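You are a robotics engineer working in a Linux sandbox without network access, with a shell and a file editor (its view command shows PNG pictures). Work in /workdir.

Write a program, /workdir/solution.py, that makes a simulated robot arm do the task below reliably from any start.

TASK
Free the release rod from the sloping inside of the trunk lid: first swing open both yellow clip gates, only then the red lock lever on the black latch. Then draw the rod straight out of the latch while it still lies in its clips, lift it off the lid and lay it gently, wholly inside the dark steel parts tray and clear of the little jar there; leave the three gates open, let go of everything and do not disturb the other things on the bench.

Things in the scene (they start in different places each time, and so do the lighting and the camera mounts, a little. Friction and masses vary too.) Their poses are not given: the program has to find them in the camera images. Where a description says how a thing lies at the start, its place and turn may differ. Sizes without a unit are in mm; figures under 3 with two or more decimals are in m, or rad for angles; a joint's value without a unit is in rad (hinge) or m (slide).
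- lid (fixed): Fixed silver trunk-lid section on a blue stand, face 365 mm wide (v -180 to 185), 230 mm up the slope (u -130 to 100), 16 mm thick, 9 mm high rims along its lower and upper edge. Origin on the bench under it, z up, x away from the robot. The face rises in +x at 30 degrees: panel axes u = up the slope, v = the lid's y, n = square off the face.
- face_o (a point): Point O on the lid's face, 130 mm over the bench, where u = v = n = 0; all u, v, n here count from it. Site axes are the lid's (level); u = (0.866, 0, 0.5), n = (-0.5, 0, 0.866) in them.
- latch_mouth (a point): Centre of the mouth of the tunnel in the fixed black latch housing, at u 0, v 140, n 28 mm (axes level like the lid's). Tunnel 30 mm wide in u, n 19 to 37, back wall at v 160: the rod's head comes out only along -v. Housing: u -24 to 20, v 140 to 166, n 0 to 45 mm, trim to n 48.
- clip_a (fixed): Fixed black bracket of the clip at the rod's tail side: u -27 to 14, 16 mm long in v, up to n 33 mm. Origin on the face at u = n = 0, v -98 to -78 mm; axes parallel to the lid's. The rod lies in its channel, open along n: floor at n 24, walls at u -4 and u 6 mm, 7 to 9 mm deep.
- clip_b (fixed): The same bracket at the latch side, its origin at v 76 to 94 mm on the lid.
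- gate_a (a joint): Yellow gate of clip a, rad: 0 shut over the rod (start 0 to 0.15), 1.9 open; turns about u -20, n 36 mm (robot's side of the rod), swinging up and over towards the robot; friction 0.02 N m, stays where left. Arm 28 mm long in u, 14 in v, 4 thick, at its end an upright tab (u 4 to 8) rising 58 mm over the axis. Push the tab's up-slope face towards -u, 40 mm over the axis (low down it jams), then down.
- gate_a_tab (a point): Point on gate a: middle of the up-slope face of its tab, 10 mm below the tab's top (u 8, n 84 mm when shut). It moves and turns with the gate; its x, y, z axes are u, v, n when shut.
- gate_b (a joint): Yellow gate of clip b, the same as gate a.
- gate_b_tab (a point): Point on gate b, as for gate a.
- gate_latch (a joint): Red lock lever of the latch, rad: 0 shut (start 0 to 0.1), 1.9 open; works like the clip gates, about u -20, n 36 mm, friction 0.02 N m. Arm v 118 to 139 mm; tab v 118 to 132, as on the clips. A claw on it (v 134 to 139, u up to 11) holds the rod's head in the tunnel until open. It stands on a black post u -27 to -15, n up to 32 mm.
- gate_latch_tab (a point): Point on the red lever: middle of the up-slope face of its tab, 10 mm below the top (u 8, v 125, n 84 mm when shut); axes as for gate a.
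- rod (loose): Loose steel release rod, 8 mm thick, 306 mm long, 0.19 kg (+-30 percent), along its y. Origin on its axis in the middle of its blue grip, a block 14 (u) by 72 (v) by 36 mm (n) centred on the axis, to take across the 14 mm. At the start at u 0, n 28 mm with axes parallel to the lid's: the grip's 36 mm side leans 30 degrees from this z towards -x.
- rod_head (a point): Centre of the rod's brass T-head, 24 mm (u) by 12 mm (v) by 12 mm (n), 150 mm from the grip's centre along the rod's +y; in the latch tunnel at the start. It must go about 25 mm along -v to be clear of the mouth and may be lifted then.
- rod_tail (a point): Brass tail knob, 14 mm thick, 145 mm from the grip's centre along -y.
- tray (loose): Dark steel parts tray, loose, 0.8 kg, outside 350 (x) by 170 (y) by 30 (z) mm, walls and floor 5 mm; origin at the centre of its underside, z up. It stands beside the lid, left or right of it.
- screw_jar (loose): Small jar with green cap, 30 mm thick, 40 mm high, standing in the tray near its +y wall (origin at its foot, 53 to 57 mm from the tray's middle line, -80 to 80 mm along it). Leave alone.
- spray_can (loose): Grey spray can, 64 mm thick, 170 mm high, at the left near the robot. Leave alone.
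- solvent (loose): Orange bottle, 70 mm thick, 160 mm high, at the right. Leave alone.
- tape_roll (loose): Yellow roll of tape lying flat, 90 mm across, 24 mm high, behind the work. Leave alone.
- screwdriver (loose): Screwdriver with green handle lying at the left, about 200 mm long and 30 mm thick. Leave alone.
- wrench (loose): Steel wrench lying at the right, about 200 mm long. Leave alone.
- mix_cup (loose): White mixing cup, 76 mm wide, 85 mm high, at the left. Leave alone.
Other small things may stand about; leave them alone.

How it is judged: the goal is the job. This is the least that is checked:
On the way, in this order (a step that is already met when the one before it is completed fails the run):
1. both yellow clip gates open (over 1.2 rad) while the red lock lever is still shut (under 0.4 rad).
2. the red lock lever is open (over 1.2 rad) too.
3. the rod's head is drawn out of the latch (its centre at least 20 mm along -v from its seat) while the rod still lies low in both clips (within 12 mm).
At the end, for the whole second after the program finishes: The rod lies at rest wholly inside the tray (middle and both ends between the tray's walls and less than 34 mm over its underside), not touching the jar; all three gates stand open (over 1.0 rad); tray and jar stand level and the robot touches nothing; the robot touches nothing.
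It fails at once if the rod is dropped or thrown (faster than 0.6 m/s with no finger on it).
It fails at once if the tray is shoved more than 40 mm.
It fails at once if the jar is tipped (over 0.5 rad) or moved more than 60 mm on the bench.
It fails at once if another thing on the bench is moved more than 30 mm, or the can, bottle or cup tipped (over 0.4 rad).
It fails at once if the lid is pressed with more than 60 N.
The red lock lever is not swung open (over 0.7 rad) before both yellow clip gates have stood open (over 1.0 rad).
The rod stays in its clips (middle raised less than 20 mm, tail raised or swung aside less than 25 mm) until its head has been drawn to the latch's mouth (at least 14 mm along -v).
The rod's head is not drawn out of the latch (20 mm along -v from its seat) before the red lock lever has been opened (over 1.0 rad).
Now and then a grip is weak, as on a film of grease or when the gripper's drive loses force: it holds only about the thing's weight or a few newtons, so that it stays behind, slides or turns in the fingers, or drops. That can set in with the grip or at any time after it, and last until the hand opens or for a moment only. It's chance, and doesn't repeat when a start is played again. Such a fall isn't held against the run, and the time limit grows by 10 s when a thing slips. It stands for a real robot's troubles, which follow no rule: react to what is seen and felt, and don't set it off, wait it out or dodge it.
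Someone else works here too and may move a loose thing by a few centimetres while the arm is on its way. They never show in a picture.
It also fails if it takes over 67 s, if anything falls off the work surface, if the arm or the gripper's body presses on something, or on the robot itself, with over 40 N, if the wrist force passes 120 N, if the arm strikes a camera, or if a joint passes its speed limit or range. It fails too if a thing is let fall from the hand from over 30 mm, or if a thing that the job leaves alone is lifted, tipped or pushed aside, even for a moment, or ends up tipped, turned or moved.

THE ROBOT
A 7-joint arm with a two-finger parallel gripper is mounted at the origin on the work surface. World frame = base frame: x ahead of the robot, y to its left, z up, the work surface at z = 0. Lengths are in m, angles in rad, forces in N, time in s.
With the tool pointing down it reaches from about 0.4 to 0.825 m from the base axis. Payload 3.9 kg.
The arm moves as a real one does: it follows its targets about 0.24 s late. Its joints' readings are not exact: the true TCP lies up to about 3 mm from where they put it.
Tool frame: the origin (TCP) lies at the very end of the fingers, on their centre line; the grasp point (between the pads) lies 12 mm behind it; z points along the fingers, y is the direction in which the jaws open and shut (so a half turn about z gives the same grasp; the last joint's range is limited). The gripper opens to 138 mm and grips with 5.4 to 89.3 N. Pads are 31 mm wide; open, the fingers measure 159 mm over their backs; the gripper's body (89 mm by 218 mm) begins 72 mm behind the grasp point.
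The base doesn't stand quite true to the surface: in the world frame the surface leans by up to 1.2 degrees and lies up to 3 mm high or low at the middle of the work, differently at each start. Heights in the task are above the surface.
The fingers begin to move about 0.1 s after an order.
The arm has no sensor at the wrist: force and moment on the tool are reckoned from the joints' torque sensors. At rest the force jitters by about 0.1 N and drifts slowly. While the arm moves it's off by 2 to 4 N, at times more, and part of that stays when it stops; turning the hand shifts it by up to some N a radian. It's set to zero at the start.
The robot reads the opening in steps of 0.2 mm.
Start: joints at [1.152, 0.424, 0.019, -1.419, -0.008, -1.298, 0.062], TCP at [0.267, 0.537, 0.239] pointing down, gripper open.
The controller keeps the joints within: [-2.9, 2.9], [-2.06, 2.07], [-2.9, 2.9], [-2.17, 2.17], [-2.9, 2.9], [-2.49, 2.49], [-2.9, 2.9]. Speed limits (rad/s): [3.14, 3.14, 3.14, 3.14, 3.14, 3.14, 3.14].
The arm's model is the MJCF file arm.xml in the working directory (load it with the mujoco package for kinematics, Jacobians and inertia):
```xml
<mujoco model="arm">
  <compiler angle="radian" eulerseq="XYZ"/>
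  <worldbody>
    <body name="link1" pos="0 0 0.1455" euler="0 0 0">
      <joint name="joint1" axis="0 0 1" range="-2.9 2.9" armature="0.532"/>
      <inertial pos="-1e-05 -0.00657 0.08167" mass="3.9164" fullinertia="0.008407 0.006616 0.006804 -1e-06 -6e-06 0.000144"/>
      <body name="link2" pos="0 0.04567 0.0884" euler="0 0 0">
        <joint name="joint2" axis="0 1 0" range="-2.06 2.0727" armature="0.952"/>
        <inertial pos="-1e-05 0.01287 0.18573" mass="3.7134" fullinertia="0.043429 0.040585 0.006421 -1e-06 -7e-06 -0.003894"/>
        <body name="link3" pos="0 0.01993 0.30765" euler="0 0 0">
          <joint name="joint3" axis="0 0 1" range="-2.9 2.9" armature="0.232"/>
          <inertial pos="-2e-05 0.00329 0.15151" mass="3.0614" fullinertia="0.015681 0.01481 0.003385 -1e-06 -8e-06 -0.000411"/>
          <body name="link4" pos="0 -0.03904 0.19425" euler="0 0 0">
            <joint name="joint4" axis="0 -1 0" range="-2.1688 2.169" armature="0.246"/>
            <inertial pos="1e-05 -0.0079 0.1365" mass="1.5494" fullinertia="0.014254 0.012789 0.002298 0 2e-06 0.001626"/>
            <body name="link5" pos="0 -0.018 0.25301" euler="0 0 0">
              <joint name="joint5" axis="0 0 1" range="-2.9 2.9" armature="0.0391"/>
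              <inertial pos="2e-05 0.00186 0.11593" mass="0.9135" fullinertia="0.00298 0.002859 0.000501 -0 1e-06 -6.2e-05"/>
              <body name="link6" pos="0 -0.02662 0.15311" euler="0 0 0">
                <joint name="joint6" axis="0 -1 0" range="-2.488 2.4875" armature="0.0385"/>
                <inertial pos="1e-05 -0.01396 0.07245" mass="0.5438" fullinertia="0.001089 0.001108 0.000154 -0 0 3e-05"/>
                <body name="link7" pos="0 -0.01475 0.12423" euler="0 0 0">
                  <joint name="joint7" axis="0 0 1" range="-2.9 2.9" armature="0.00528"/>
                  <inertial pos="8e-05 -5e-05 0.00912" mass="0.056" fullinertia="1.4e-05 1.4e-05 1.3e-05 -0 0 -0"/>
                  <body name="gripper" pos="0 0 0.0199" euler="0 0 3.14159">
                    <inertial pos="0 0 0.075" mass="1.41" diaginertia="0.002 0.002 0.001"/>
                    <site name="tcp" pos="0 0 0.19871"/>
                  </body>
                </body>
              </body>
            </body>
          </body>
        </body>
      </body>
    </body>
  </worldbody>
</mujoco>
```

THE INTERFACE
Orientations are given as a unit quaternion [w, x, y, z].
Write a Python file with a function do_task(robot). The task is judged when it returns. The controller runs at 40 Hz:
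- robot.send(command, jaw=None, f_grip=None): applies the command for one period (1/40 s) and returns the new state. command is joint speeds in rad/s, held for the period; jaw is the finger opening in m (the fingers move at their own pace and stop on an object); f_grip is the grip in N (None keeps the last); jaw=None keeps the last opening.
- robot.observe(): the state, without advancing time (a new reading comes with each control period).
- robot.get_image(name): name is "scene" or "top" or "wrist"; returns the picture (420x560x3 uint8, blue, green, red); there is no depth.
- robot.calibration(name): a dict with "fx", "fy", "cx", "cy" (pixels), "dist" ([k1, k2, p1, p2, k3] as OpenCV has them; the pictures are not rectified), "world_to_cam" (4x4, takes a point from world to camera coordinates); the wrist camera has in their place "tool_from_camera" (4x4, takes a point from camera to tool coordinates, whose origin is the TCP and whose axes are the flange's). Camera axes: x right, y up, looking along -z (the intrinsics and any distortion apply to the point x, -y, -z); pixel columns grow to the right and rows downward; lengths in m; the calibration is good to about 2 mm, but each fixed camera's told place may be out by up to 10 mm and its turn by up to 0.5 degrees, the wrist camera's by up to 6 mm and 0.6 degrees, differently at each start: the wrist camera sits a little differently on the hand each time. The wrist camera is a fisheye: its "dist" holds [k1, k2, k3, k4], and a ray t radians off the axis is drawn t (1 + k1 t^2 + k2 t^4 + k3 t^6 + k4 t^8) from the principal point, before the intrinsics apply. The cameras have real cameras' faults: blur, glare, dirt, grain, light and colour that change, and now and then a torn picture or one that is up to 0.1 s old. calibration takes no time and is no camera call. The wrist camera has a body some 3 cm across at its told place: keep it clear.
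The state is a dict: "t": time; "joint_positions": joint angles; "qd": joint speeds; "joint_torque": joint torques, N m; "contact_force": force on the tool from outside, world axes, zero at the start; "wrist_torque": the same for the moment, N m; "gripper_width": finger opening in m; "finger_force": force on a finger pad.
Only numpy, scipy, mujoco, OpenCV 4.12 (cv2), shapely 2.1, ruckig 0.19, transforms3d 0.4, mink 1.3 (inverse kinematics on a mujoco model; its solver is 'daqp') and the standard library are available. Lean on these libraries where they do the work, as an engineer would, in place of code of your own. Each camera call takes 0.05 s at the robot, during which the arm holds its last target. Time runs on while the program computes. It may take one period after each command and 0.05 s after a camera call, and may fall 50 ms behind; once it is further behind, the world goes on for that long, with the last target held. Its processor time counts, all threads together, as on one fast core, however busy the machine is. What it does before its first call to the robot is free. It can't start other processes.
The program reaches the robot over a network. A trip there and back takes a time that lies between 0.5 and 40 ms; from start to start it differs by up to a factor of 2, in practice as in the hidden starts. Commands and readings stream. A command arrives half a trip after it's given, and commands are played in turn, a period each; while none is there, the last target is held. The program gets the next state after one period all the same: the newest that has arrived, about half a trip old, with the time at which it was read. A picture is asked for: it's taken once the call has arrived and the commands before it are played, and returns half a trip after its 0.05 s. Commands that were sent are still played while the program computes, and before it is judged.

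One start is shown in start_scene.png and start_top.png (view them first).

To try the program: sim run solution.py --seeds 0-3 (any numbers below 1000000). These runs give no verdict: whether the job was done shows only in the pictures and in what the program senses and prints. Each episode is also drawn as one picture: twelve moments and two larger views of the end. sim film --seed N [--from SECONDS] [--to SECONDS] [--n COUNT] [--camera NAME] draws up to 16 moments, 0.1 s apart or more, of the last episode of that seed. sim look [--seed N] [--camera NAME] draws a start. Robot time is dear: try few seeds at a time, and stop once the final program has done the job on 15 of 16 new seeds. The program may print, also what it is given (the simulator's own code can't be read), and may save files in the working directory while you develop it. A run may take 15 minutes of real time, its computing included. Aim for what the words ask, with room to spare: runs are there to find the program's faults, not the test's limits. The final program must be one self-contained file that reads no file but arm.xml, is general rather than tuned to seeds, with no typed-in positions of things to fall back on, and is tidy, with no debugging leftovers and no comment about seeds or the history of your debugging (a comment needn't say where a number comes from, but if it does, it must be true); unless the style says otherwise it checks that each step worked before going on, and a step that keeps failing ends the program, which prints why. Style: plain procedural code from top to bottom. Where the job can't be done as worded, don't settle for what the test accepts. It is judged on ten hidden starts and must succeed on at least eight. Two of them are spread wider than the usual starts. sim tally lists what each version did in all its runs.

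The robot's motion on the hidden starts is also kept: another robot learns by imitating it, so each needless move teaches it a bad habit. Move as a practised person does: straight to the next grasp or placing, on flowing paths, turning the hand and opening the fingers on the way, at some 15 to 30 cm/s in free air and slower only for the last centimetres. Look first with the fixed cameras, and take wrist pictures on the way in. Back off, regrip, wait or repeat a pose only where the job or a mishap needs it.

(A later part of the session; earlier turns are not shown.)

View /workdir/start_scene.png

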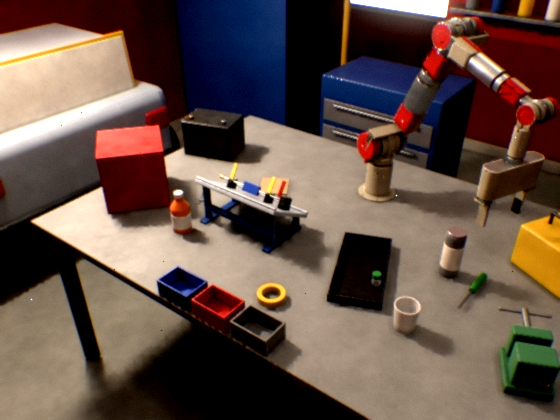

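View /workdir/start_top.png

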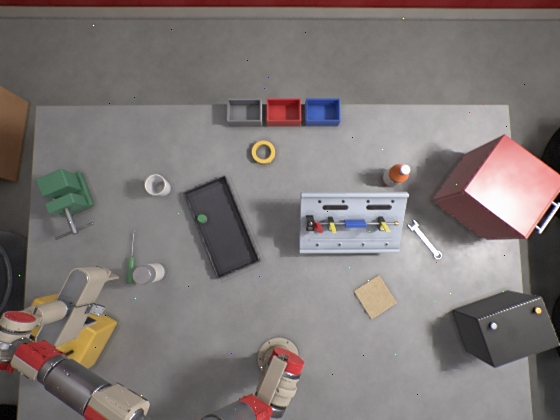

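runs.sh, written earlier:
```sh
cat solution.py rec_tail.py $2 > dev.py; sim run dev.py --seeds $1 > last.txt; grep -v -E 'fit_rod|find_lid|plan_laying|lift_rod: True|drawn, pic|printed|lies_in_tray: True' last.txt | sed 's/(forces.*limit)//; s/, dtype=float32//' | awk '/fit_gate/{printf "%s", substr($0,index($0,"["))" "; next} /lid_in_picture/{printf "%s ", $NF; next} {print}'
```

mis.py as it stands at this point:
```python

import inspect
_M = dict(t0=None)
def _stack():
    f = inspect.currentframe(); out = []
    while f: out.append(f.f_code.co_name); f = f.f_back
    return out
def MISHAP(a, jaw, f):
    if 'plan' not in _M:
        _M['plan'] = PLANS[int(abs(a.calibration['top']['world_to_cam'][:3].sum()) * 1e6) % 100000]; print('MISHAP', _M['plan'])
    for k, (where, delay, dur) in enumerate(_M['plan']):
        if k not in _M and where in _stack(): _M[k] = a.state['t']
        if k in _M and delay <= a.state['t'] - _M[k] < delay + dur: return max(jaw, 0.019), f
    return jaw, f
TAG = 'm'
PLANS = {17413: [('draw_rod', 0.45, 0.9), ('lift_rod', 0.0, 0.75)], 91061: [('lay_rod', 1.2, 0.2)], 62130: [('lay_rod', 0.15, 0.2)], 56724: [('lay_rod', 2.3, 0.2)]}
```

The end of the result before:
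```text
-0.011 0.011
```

```bash
cd /workdir; sed -i "s/17413: \[('draw_rod', 0.45, 0.9), ('lift_rod', 0.0, 0.75)\]/17413: [('lift_rod', 0.0, 0.6)]/" mis.py; sed -i "s/|find_lid|/|find_lid|find_tray|align_cam|shut_fingers|/" runs.sh; bash runs.sh 100-103 mis.py
```

```text
seed 100: ran (30.19 s, 0.33 s of it while the program computed)
  peaks : {'wrist_N': 17.11, 'joint_speed': 0.42}
    MISHAP [('lift_rod', 0.0, 0.6)]
6) [-0.078 0.  ] 7) [-0.078 1.6 ] [0.088 0.15 ] None) [0.084 1.8 ] 5) [0.125 1.8 ]     14.48-15.83 reach_for_rod: (0.0, ([ 0.1, -3.2, -0.7, 0. , 0. , 0.2]))
    16.22-16.22 grip_offset: 0.0015253600195618156
    17.12-17.12 grip_offset: 0.0015451732889382955
    15.83-17.12 draw_rod: (([ -0. , -32.4, 20.3, 89.6,  0.3, 179.9]), ([ 0.7  , 1.3262, -0.8027]))
    17.84-17.97 lay_rod: (False, ([ 156.5, -412.3, 187.5,  89.1,  -0.1, 150.4]), ([0.113 , 1.2434, 0.2553]))
    The rod is not in the tray yet; taking it again.
    19.14-20.82 reach_for_rod: (0.0, ([-0.2, -1.7, -0.9, 0. , -0. , 0.1]))
    17.97-21.12 take_rod_again: [ 0.  0. -11. 90.  0. 180.]
    24.73-24.73 follow_tray: (True, ([ 0.4931, 0.1508, 0.0025, -0.129 ]), ([1.0196]), ([0.0448, 0.0579, 0.037 ]))
    24.73-24.73 grip_offset: 0.0019548447738399703
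    21.84-27.02 lay_rod: (True, ([ -3.8, -15.7, 14.8, -0.1,  0. , 180. ]), ([-3.1257, 1.6735, 7.9412]))
    28.83-28.83 follow_tray: (True, ([ 0.4928, 0.151 , 0.0025, -0.12 ]), ([1.0662]), ([0.0453, 0.0575, 0.037 ]))
    27.02-28.83 leave_rod: (([ -3.2, -16.4, 22.6, -91.7, -0. , -0.7]), (0.015))
    The gates were seen open and the rod lies in the tray.
    data/r_17413m.pkl
seed 101: ran (33.57 s, 0.32 s of it while the program computed)
  peaks : {'wrist_N': 28.25, 'joint_speed': 0.86}
    MISHAP [('lay_rod', 1.2, 0.2)]
6) [-0.08 0. ] 6) [-0.08 1.6 ] [0.078 0.15 ] 4) [0.078 1.6 ] 5) [0.125 1.7 ]     12.33-13.68 reach_for_rod: (0.0, ([ 0.1, -0.8, -1.3, -0. , -0. , 0.1]))
    14.06-14.06 grip_offset: -0.001600581563952935
    15.43-15.43 grip_offset: -0.001600581563952824
    13.68-15.43 draw_rod: (([ 0.1, -26.8, 18.4, 90. , -0.3, 179.8]), ([4.1456, 2.7598, 0.6182]))
    16.15-17.77 lay_rod: (False, ([ 5.1, 126.9, 234.6, 30.5,  0.7, 168. ]), ([-0.0839, 1.9106, -1.1603]))
    20.82-20.82 follow_tray: (True, ([ 0.512 , -0.0955, -0.0007, 0.265 ]), ([1.7288]), ([0.0227, 0.0556, 0.037 ]))
    17.77-20.82 search_rod: (([416.5, -70.2, 20.7, 89.2, -0. , -0.9]), (0.017771242302356004), (0.6469075893959604))
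    20.82-20.82 lies_in_tray: False
    The rod is not in the tray yet; taking it again.
    23.32-25.10 reach_for_rod: ((0.014954770314340074), ([ -0.5, -0.3, -12.5,  0.3, -0.2,  0.1]))
    20.82-25.40 take_rod_again: [ 0.  0.  4. 90.  0. 180.]
    27.99-27.99 follow_tray: (True, ([ 0.5102, -0.0993, -0.0007, 0.28 ]), ([1.1591]), ([0.0215, 0.0574, 0.037 ]))
    27.99-27.99 grip_offset: 0.0008077844361879891
    26.77-30.44 lay_rod: (True, ([ -2.9, -19.7,  25.8,  0.3,  0.1, -179.9]), ([-0.1856, 2.0643, 4.8947]))
    32.21-32.21 follow_tray: (True, ([ 0.5069, -0.0993, -0.0007, 0.28 ]), ([1.182]), ([0.0232, 0.0569, 0.037 ]))
    30.44-32.21 leave_rod: (([ -2.1, -21.4, 23.6, -91. ,  0. ,  0.2]), (0.014))
    The gates were seen open and the rod lies in the tray.
    data/r_91061m.pkl
seed 102: ran (34.48 s, 0.33 s of it while the program computed)
  peaks : {'wrist_N': 39.19, 'joint_speed': 0.48}
    MISHAP [('lay_rod', 0.15, 0.2)]
6) [-0.096 0.  ] 6) [-0.096 1.9 ] [0.084 0.  ] 4) [0.084 1.9 ] 5) [0.125 1.9 ]     14.05-15.38 reach_for_rod: (0.0, ([ 0.4, -1.7, -0.6, 0. , 0. , 0.2]))
    15.74-15.74 grip_offset: 0.00044384703161883844
    16.74-16.74 grip_offset: -0.00037894159258432085
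    15.38-16.74 draw_rod: (([ -0.2, -27.2,  18.3,  89.9,  -0. , -179.8]), ([ 4.2172, 2.0615, -0.5219]))
    17.47-18.04 lay_rod: (False, ([-173.8, -398.4, 236.5,  72.4,  -0.9, 150.4]), ([-0.5349, -1.0301, -0.4533]))
    18.04-20.95 search_rod: (([ 536.3, -144.2, 135.9,  -2.8, -31.1,  0.7]), (0.03761531294805137), (0.7018678512584607))
    20.95-20.95 lies_in_tray: False
    The rod is not in the tray yet; taking it again.
    22.99-24.87 reach_for_rod: ((0.011737884945555737), ([ 0.4, 1.1, -9.7, -0.3, 0. , 0.1]))
    20.95-25.17 take_rod_again: [ 0.7  0.  0.  90.  0. -90. ]
    28.77-28.77 follow_tray: (True, ([ 0.6129, 0.2811, -0.0025, 0.157 ]), ([0.9333]), ([0.013 , 0.0571, 0.037 ]))
    28.77-28.77 grip_offset: -8.16058270038441e-05
    25.94-31.29 lay_rod: (True, ([ -2.1, -20.4, 12. ,  0.1,  0.1, 180. ]), ([-0.1263, -0.5379, 5.8124]))
    33.11-33.11 follow_tray: (True, ([ 0.6125, 0.2816, -0.0025, 0.163 ]), ([0.9905]), ([0.0145, 0.0568, 0.037 ]))
    31.29-33.11 leave_rod: (([ 0.5, -23.7, 15.4, -90.7,  0. ,  0.1]), (0.036))
    The gates were seen open and the rod lies in the tray.
    data/r_62130m.pkl
seed 103: ran (33.57 s, 0.31 s of it while the program computed)
  peaks : {'wrist_N': 26.39, 'joint_speed': 0.37}
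    MISHAP [('lay_rod', 2.3, 0.2)]
7) [-0.088 0.15 ] 6) [-0.088 1.8 ] [0.092 0.  ] 4) [0.096 1.8 ] 5) [0.125 1.8 ]     12.53-13.86 reach_for_rod: (0.0, ([-0.2, -0.6, -0.7, -0.1, -0. , 0. ]))
    14.23-14.23 grip_offset: -0.0010812743922644207
    15.19-15.19 grip_offset: -0.0014783286644660023
    13.86-15.19 draw_rod: (([  0. , -28.2,  18.5,  90.1,  0.1, -180. ]), ([1.9299, 1.6825, 0.4452]))
    18.43-18.43 follow_tray: (True, ([ 0.5083, -0.2095, -0.0008, 0.014 ]), ([1.015]), ([0.0669, 0.0586, 0.037 ]))
    18.43-18.43 grip_offset: -0.0010712438987499056
    15.92-18.65 lay_rod: (False, ([ 2.4,  7.7, 207.8, -0.5, -0.3, 180. ]), ([-1.5025, -1.5799, 1.1738]))
    21.87-21.87 follow_tray: (True, ([ 0.5015, -0.2083, -0.0008, 0.008 ]), ([1.5339]), ([0.0772, 0.0519, 0.037 ]))
    18.65-21.87 search_rod: (([ 470.1, -174.7,  20.3, 117. ,  0.1,  -2.9]), (0.037688120403742725), (1.6653618619245458))
    21.87-21.87 lies_in_tray: False
    The rod is not in the tray yet; taking it again.
    24.15-25.77 reach_for_rod: (0.0, ([-0.5, 0.2, -0.9, 0.1, -0. , -0. ]))
    21.87-26.07 take_rod_again: [-11.  0. -0. 90.  0. -90.]
    28.71-28.71 follow_tray: (True, ([ 0.501 , -0.2078, -0.0008, 0.017 ]), ([1.0588]), ([0.0764, 0.0512, 0.037 ]))
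    28.71-28.71 grip_offset: 0.0006077695567238434
    27.52-30.41 lay_rod: (True, ([ -2.2, -12.1, 25.2, -0. , -0. , 179.9]), ([-1.7218, -1.0495, 5.6657]))
    32.19-32.19 follow_tray: (True, ([ 0.5024, -0.2075, -0.0008, 0.023 ]), ([1.051]), ([0.0768, 0.0507, 0.037 ]))
    30.41-32.19 leave_rod: (([ -6. , -19.5, 20. , -90.2,  0. , -1.2]), (0.017))
    The gates were seen open and the rod lies in the tray.
    data/r_56724m.pkl
4 run
```

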